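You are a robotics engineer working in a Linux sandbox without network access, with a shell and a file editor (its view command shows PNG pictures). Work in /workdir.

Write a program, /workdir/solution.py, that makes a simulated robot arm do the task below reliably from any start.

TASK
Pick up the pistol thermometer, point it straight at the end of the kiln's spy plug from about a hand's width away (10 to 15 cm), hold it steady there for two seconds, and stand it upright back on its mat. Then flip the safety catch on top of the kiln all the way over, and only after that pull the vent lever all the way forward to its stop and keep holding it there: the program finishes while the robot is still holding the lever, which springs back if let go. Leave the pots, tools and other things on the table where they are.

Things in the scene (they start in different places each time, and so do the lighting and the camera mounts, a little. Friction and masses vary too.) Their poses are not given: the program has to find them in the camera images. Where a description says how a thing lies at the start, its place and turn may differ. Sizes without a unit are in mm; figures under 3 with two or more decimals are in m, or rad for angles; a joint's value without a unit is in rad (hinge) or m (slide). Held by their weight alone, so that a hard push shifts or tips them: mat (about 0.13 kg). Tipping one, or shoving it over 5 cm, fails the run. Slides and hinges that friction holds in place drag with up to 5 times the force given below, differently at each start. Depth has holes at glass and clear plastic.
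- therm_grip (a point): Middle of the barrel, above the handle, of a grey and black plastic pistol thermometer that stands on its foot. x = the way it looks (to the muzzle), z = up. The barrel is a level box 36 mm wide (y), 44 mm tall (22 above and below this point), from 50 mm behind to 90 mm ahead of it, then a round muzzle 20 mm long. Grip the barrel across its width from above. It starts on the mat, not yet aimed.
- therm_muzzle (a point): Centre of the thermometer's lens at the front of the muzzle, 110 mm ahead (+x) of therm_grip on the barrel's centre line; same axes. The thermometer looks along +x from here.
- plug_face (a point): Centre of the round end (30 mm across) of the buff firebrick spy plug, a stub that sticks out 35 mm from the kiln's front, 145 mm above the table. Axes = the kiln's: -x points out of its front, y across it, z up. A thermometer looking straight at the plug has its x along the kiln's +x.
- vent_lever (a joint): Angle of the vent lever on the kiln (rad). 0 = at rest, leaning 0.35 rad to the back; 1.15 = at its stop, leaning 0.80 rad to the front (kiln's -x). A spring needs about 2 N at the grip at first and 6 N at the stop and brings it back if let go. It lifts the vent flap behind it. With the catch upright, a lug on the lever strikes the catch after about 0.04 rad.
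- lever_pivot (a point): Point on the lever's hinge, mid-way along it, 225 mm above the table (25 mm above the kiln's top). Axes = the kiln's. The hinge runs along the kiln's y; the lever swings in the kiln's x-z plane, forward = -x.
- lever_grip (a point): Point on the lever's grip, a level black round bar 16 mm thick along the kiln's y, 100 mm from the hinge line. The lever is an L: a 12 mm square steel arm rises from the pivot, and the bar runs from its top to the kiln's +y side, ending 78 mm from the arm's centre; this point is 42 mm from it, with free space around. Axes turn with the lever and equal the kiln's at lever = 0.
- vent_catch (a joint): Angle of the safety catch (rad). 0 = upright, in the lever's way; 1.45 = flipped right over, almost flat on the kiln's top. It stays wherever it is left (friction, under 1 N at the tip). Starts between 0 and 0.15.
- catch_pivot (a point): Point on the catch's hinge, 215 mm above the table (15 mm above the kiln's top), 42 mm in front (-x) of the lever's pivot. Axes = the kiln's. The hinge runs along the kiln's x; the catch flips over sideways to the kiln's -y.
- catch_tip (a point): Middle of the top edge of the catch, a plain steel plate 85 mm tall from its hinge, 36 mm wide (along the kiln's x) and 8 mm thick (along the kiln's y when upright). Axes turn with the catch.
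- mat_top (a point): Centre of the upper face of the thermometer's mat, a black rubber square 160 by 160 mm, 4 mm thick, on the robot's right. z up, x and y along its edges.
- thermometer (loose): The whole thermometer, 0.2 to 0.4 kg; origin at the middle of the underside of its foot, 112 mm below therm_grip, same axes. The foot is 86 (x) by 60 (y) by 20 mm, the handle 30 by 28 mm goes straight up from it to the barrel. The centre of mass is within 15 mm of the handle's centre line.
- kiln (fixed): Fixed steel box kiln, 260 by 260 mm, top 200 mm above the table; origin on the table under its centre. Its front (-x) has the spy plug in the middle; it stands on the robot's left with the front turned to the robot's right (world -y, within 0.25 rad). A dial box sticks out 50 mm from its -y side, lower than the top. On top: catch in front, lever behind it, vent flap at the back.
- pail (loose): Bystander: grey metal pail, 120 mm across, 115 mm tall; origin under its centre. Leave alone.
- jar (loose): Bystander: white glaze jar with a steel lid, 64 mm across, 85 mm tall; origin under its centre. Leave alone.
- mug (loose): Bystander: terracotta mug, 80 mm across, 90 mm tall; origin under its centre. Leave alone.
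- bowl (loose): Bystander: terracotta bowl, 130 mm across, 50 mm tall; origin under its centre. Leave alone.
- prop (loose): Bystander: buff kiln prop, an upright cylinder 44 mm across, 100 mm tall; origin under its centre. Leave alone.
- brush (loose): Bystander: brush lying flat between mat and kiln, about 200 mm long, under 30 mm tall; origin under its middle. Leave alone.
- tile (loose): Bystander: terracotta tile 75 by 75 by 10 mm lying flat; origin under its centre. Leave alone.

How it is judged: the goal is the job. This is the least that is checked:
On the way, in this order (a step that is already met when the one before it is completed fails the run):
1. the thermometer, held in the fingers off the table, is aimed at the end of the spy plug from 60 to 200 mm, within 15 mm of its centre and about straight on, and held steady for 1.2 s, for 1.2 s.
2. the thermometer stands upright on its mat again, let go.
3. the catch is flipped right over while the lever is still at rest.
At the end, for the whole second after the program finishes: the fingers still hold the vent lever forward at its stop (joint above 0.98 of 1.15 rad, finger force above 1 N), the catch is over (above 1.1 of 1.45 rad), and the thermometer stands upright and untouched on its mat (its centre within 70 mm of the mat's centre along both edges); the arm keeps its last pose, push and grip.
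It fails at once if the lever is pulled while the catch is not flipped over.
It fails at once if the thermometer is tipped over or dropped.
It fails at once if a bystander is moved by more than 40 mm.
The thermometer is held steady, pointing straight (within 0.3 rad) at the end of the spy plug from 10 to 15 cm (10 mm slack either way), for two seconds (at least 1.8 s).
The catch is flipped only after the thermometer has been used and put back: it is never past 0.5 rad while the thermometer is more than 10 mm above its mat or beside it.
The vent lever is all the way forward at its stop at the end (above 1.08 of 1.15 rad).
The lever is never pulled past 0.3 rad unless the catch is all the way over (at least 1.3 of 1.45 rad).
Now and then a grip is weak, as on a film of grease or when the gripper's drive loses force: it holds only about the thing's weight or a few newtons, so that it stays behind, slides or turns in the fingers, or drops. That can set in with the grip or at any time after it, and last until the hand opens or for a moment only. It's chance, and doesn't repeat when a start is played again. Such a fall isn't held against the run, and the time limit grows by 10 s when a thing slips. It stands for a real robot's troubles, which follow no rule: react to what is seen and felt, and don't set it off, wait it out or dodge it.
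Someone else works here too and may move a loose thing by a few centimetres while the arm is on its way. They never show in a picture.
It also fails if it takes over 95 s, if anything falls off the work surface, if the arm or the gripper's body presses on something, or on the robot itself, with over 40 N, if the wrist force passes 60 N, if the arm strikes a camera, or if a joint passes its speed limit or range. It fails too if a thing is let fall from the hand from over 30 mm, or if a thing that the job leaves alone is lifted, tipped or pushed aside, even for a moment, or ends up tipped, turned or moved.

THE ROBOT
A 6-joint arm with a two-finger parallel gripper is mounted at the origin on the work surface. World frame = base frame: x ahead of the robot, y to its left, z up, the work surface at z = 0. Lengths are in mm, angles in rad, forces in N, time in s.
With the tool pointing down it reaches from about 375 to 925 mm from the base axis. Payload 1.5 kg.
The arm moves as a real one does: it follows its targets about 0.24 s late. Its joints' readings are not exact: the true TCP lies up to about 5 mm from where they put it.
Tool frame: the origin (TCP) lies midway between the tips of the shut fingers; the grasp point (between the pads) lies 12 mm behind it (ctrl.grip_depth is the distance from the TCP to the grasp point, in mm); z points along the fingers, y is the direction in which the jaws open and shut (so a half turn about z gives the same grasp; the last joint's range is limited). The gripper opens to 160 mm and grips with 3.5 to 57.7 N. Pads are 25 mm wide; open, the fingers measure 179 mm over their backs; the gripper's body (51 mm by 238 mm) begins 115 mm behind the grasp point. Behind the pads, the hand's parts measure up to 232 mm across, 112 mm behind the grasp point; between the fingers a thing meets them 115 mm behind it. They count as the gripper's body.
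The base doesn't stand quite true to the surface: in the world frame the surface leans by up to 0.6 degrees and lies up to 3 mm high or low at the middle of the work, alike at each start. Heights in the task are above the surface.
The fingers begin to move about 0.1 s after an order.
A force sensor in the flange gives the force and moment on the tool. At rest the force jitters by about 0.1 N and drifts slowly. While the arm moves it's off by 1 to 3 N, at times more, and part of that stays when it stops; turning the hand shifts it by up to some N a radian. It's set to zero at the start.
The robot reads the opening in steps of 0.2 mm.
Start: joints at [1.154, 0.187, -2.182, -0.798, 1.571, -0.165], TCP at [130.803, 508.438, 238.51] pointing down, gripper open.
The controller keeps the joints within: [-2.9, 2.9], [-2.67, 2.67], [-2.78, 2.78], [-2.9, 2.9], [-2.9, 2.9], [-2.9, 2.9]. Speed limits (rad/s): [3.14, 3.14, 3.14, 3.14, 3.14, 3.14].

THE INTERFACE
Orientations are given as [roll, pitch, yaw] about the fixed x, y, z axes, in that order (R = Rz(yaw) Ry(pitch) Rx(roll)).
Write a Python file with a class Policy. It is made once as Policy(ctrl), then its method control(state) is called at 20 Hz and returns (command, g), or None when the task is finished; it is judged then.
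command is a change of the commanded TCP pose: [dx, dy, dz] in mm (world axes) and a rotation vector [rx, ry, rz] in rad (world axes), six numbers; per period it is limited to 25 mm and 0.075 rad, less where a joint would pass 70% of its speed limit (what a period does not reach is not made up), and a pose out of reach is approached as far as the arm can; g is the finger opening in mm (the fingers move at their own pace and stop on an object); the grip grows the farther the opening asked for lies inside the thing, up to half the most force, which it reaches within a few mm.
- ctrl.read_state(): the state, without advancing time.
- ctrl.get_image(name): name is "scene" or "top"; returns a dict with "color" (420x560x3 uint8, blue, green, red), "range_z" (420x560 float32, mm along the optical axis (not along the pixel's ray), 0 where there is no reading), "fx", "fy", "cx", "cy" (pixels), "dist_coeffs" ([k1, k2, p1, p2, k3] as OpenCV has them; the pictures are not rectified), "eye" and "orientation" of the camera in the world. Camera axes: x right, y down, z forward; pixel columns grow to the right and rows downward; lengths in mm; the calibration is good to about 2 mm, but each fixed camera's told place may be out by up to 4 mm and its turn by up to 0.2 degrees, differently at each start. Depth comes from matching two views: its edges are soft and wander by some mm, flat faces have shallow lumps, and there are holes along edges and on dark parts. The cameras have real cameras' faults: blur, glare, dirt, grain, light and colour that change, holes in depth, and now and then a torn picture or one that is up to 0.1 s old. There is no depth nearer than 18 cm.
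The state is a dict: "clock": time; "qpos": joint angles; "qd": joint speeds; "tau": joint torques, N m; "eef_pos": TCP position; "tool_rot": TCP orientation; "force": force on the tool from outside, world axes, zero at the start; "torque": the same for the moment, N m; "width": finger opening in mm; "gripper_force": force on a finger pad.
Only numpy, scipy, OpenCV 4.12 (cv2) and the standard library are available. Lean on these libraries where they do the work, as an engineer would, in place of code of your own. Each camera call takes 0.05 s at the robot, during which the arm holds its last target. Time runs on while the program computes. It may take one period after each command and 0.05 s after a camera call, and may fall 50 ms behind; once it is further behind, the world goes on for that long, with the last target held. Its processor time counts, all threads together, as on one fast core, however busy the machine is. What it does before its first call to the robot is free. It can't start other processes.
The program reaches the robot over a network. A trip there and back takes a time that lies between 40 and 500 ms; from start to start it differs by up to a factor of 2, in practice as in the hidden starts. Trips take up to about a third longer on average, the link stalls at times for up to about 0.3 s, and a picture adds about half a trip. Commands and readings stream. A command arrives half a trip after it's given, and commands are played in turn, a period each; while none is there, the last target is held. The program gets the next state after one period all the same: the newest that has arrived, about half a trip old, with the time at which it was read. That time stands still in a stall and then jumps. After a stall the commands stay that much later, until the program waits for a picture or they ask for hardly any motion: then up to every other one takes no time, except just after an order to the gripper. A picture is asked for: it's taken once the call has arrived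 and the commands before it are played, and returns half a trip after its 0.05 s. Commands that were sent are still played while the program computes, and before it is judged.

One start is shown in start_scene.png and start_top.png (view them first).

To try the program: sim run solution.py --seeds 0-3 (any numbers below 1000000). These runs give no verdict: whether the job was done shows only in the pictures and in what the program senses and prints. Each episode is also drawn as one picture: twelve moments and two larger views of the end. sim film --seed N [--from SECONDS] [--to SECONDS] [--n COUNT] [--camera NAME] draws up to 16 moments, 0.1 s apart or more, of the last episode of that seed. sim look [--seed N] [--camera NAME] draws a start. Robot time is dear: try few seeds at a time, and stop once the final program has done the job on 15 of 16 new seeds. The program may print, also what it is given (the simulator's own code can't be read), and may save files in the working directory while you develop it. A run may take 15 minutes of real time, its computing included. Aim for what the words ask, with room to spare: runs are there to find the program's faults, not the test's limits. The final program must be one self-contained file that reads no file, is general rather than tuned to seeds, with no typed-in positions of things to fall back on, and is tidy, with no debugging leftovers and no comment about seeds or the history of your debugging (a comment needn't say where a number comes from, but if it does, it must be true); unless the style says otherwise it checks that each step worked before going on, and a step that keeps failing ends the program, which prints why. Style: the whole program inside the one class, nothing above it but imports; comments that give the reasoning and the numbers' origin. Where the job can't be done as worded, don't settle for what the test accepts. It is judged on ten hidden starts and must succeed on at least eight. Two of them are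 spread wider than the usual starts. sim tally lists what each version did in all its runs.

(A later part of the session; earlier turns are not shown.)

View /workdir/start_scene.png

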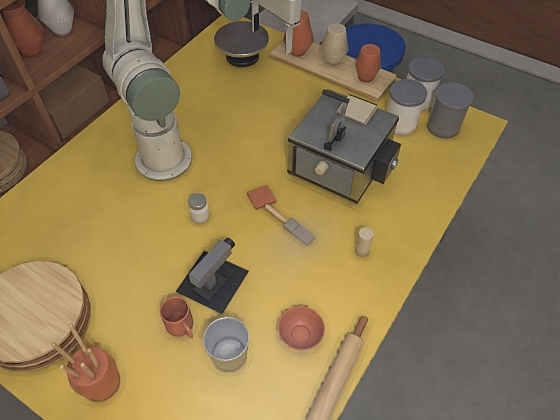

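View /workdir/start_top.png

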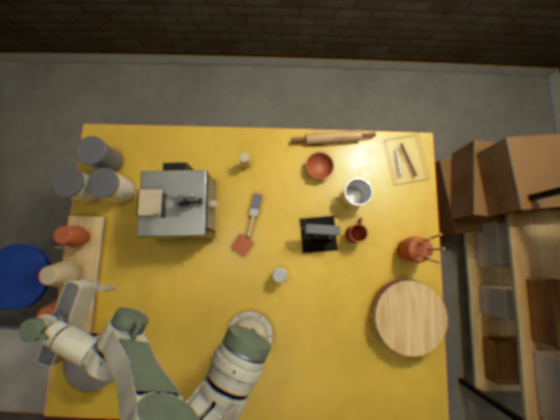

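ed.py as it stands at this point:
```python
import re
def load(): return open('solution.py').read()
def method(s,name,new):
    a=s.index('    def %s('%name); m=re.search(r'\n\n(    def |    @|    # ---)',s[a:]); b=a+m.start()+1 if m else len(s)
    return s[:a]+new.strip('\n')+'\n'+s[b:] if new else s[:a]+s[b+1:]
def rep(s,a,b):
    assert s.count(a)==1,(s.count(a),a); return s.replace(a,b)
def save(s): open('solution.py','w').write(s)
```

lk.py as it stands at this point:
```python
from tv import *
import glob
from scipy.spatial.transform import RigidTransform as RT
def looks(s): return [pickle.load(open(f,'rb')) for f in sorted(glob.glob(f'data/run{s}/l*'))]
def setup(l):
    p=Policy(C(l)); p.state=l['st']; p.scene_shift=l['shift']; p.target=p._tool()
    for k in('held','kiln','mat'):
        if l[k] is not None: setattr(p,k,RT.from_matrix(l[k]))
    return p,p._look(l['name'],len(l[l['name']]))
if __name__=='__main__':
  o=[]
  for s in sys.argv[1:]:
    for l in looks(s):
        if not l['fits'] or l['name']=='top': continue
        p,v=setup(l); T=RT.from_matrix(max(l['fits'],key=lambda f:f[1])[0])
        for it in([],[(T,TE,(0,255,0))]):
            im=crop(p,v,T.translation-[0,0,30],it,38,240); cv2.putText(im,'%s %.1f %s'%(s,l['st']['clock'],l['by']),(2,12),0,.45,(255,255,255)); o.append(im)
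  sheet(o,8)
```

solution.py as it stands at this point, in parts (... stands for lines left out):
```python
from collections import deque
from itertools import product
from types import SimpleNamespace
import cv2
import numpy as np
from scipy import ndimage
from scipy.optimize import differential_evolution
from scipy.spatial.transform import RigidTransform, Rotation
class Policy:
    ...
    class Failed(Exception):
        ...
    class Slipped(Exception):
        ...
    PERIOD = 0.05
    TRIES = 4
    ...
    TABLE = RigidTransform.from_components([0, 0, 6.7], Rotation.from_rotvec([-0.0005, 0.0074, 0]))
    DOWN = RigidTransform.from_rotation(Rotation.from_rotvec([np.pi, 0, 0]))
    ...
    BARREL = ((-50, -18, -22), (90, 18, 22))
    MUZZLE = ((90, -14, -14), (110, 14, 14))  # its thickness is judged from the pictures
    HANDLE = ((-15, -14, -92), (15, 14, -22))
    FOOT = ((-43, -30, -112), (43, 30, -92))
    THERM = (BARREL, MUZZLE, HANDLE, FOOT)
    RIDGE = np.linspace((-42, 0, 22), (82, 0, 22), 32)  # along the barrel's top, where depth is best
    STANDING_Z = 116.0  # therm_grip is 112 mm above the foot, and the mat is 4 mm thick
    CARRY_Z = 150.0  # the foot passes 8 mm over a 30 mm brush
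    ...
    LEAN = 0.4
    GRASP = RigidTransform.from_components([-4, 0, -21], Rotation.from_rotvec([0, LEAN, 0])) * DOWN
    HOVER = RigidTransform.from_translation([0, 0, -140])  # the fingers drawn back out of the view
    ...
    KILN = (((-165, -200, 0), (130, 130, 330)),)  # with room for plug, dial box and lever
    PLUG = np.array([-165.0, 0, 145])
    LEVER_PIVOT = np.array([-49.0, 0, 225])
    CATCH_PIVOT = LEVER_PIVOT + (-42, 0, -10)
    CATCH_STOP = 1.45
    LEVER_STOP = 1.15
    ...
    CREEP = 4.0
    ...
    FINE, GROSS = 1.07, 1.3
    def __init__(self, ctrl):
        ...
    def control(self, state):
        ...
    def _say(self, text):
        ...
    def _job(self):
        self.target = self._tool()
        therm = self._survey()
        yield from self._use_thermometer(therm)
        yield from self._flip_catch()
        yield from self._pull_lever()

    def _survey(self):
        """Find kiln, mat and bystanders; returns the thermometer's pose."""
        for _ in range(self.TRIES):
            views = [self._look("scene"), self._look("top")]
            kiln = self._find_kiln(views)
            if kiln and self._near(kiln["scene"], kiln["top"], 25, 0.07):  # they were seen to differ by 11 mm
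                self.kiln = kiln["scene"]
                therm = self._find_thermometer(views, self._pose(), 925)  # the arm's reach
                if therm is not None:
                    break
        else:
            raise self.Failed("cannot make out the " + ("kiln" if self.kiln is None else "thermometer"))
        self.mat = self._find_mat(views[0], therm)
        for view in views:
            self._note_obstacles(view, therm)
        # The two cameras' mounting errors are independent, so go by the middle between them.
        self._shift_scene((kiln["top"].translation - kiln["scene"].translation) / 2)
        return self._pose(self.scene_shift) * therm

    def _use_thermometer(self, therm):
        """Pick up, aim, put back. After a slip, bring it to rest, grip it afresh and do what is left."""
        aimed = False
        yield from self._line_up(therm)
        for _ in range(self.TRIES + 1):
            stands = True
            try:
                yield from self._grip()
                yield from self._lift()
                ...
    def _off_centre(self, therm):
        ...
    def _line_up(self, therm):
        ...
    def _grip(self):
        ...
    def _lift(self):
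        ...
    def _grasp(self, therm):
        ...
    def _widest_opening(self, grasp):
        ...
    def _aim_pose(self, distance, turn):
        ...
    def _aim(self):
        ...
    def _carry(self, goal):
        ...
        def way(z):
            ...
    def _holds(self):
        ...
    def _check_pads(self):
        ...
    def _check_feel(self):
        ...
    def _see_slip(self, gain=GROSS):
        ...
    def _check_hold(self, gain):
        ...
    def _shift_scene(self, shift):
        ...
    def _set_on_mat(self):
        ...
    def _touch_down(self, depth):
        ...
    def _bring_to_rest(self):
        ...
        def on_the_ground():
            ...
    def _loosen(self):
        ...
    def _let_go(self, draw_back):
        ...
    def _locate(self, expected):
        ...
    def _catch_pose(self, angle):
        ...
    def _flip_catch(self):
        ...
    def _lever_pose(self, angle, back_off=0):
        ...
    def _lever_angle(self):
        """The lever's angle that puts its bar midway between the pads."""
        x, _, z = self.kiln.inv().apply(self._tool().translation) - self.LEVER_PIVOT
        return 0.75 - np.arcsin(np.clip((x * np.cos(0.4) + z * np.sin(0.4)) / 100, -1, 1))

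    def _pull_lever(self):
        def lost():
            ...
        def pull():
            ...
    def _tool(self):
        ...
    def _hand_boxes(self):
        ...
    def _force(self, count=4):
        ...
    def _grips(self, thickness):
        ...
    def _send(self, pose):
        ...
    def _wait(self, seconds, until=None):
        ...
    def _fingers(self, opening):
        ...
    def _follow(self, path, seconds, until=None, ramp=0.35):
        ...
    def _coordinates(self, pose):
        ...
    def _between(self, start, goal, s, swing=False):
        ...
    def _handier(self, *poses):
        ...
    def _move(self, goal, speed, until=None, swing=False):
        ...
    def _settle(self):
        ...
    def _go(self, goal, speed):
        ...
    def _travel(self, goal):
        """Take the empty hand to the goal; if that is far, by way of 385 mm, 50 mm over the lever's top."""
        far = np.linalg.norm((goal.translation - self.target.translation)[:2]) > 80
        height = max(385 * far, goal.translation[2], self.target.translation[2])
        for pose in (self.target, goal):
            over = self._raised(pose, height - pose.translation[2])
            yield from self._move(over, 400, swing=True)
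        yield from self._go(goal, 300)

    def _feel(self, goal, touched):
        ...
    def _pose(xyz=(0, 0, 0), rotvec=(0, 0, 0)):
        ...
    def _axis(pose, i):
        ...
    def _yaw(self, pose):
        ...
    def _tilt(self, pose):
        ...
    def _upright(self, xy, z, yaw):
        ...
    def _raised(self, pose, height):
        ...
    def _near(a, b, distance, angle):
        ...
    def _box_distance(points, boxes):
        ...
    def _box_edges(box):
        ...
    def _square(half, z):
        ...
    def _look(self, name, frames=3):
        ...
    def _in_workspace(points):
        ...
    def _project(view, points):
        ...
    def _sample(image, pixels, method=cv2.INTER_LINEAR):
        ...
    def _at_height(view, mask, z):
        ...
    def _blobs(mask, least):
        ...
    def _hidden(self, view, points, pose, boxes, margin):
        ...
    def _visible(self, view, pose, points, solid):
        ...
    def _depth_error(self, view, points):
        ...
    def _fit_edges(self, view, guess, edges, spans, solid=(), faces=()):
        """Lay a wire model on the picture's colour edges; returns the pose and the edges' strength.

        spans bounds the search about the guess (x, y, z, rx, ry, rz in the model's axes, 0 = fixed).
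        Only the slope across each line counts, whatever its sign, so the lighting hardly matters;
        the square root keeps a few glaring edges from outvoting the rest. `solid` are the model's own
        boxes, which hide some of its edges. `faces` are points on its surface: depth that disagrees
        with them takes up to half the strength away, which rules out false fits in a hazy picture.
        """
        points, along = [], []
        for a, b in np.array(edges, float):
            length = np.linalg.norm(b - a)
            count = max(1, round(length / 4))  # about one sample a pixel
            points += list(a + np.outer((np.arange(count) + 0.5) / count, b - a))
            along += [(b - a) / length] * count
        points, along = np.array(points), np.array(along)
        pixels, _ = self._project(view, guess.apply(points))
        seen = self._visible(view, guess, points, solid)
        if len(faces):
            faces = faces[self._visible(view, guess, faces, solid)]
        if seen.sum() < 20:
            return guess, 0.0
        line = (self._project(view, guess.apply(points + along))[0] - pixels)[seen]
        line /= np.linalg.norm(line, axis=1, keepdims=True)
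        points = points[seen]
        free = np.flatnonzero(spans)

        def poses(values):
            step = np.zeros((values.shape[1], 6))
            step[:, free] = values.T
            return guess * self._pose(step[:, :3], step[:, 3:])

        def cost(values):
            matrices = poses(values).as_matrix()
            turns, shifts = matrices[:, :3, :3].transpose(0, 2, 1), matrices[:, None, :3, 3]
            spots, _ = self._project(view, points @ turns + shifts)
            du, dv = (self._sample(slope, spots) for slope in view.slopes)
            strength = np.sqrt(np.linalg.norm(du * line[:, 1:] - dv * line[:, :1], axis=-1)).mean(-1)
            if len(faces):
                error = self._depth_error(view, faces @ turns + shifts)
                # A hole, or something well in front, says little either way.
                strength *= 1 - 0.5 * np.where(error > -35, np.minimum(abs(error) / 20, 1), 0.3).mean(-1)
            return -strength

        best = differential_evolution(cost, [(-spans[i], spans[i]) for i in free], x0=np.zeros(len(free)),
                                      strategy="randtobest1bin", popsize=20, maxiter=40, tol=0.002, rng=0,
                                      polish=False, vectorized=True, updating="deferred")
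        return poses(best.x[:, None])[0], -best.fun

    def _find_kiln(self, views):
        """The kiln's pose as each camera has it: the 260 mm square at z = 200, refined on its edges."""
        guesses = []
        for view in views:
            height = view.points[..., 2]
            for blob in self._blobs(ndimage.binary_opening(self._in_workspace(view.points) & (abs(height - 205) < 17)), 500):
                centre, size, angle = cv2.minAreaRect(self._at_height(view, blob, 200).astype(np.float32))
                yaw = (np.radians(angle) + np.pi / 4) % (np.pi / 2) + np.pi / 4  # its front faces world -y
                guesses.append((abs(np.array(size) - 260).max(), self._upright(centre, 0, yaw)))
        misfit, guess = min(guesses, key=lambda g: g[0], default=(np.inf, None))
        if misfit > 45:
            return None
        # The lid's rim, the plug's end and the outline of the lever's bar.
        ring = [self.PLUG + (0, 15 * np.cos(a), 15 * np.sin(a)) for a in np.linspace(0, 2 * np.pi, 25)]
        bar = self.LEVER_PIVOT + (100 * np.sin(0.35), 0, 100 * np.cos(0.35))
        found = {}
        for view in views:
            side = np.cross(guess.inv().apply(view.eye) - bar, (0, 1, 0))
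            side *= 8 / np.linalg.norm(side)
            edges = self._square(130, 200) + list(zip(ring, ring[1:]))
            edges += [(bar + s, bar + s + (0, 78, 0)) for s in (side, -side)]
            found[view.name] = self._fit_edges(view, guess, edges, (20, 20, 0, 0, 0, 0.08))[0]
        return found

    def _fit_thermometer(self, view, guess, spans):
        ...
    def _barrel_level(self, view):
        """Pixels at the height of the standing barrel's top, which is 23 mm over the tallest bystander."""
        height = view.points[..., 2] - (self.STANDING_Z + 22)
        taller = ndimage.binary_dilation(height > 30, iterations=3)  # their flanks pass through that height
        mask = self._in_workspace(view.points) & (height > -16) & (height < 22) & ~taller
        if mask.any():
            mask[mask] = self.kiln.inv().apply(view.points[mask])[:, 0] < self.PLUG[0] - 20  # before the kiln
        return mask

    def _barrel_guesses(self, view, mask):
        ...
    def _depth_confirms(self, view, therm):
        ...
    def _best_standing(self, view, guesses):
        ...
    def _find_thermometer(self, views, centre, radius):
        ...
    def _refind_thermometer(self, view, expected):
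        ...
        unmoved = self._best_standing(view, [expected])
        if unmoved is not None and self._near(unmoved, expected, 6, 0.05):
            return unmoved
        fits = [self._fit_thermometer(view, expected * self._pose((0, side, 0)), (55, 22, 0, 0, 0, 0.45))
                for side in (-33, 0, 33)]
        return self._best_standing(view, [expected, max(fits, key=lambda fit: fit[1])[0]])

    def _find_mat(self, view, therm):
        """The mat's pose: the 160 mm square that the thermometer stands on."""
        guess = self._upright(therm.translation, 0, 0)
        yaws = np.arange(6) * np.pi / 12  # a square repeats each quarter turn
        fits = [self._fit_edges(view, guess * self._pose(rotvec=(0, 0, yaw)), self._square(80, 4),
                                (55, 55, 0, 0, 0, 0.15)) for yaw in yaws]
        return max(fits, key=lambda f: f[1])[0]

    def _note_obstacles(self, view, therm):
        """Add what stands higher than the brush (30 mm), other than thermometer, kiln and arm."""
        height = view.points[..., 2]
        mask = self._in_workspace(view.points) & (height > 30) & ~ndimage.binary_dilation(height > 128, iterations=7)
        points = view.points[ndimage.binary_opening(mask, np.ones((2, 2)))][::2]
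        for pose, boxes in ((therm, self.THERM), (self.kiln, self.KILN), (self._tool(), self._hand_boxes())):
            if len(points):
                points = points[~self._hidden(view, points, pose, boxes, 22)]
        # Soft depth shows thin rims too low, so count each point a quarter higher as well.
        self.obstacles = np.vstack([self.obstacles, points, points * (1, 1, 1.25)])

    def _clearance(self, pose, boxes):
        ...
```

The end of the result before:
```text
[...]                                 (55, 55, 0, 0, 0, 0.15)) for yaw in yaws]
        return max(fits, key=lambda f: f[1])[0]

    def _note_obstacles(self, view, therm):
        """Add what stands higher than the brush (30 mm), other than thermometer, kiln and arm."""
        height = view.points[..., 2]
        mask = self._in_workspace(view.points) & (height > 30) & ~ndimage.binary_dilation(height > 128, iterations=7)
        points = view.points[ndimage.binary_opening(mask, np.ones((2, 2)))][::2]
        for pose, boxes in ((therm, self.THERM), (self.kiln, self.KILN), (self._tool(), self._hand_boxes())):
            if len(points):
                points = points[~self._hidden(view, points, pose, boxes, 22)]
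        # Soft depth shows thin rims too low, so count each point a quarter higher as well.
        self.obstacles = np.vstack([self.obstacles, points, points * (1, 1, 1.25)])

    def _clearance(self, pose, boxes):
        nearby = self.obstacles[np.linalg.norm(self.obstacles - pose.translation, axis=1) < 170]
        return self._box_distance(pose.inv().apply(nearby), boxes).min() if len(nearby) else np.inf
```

```bash
cd /workdir; python3 - <<'E'
from ed import *
s=load()
s=method(s,'_find_mat','''
    def _find_mat(self, view, therm):
        """The pose of the 160 mm square under the thermometer that is darker than its surround, or None."""
        def brightness(pose, half):
            rim = np.vstack([np.linspace(a, b, 20) for a, b in self._square(half, 4)])
            return self._sample(view.color, self._project(view, pose.apply(rim))[0]).sum(-1)

        yaws = np.arange(9) * np.pi / 18  # a square repeats each quarter turn
        fits = [self._fit_edges(view, self._upright(therm.translation, 0, yaw), self._square(80, 4),
                                (70, 70, 0, 0, 0, 0.2)) for yaw in yaws]
        mat, _ = max(fits, key=lambda fit: fit[1])
        darker = brightness(mat, 72) < 0.9 * brightness(mat, 88)
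        return mat if darker.mean() > 0.5 else None  # thermometer and pots hide some of the rim
''')
s=method(s,'_survey','''
    def _survey(self):
        """Find kiln, mat and bystanders; returns the thermometer's pose."""
        for _ in range(self.TRIES):
            views = [self._look("scene"), self._look("top")]
            missing, kiln = "kiln", self._find_kiln(views)
            if not kiln or not self._near(kiln["scene"], kiln["top"], 25, 0.07):  # seen to differ by up to 11 mm
                continue
            self.kiln = kiln["scene"]
            missing, therm = "thermometer", self._find_thermometer(views, self._pose(), 925)  # the arm's reach
            if therm is None:
                continue
            missing, self.mat = "mat", self._find_mat(views[0], therm)
            if self.mat is not None:
                break
        else:
            raise self.Failed(f"cannot make out the {missing}")
        for view in views:
            self._note_obstacles(view, therm)
        # The two cameras' mounting errors are independent, so go by the middle between them.
        self._shift_scene((kiln["top"].translation - kiln["scene"].translation) / 2)
        return self._pose(self.scene_shift) * therm
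''')
s=rep(s,'''            height = view.points[..., 2]
            for blob in self._blobs(ndimage.binary_opening(self._in_workspace(view.points) & (abs(height - 205) < 17)), 500):
''','''            level = self._in_workspace(view.points) & (abs(view.points[..., 2] - 205) < 17)  # lid and flap
            for blob in self._blobs(ndimage.binary_opening(level), 500):
''')
s=rep(s,"which rules out false fits","which counts against false fits")
s=rep(s,"by way of 385 mm, 50 mm over the lever's top","by way of 385 mm, well over the lever's 327")
s=rep(s,'''puts its bar midway between the pads."""''','''puts its bar midway between the pads; at 0.35 + 0.4 it lines up with the hand."""''')
save(s)
E
cat > sv.py <<'E'
from lk import *
import os
o=[]
for s in list(range(12))+list(range(20,30)):
    if s<12: d=load(s)
    else: L=looks(s); d={'st':L[0]['st'],'scene':L[0]['scene'],'top':L[1]['top']}
    p=Policy(C(d)); p.state=d['st']; t=time.process_time(); T=p._survey(); t=time.process_time()-t
    a=p._aim_pose(125,0); st=p._raised(T,34)
    print(s,'%.1f'%t,p.ctrl.i,T.translation[:2].round(),'%.2f off %.0f'%(p._yaw(T),p._off_centre(T)),'open',p._widest_opening(p._grasp(T)),'clear aim %.0f path %.0f'%(p._clearance(a,p.THERM),min(p._clearance(p._between(st,a,x),p.THERM) for x in np.linspace(0,1,16))))
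for s in (0,2,4,6,7,1,3,5,28):
    L=looks(s); a=setup(L[0])[1].color; b=setup(L[-2])[1].color; f=lambda x:x.mean(2)/np.median(x.mean(2)[150:400,100:450])*140
    o.append(cv2.resize(np.clip(np.dstack([f(a),f(a),f(b)]),0,255).astype(np.uint8)[150:400,120:450],None,fx=1.8,fy=1.8))
sheet(o,3)
E
OMP_NUM_THREADS=1 python3 sv.py; awk 'length>120' solution.py; wc -l solution.py
```

View /workdir/a.png

```text
0 0.9 6 [ 470. -129.] 1.18 off 13 open 110 clear aim inf path 95
1 0.8 6 [ 435. -163.] 1.58 off 19 open 110 clear aim 66 path 66
2 0.8 6 [ 498. -343.] 1.07 off 20 open 110 clear aim 89 path 53
3 0.7 6 [ 480. -261.] 1.46 off 20 open 110 clear aim inf path 74
4 0.7 6 [ 677. -164.] 1.42 off 18 open 110 clear aim inf path 50
5 0.8 6 [ 580. -264.] 1.14 off 30 open 110 clear aim inf path 90
6 0.7 6 [ 489. -191.] 1.83 off 18 open 110 clear aim inf path 95
7 0.7 6 [ 553. -210.] 1.49 off 12 open 110 clear aim inf path inf
8 0.7 6 [ 526. -289.] 1.30 off 31 open 110 clear aim 109 path 39
9 0.7 6 [ 564. -266.] 1.33 off 13 open 110 clear aim 76 path 51
10 0.7 6 [ 542. -218.] 1.56 off 29 open 110 clear aim inf path 71
11 0.7 6 [ 441. -109.] 1.44 off 6 open 110 clear aim inf path 90
20 0.7 6 [ 500. -389.] 1.55 off 4 open 110 clear aim inf path 32
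21 0.7 6 [ 613. -321.] 1.58 off 23 open 110 clear aim inf path 44
22 0.7 6 [ 550. -292.] 1.29 off 12 open 110 clear aim inf path 32
23 0.7 6 [ 506. -339.] 1.32 off 21 open 110 clear aim inf path 33
24 0.6 6 [ 505. -281.] 1.32 off 2 open 110 clear aim inf path 73
25 0.7 6 [ 590. -340.] 2.07 off 22 open 110 clear aim inf path 41
26 0.7 6 [ 577. -297.] 1.29 off 32 open 110 clear aim inf path 39
27 0.7 6 [ 665. -200.] 1.16 off 12 open 110 clear aim inf path 70
28 0.7 6 [ 548. -243.] 2.05 off 4 open 110 clear aim inf path 61
29 0.7 6 [ 580. -266.] 1.77 off 10 open 110 clear aim 73 path 61
901 solution.py
```

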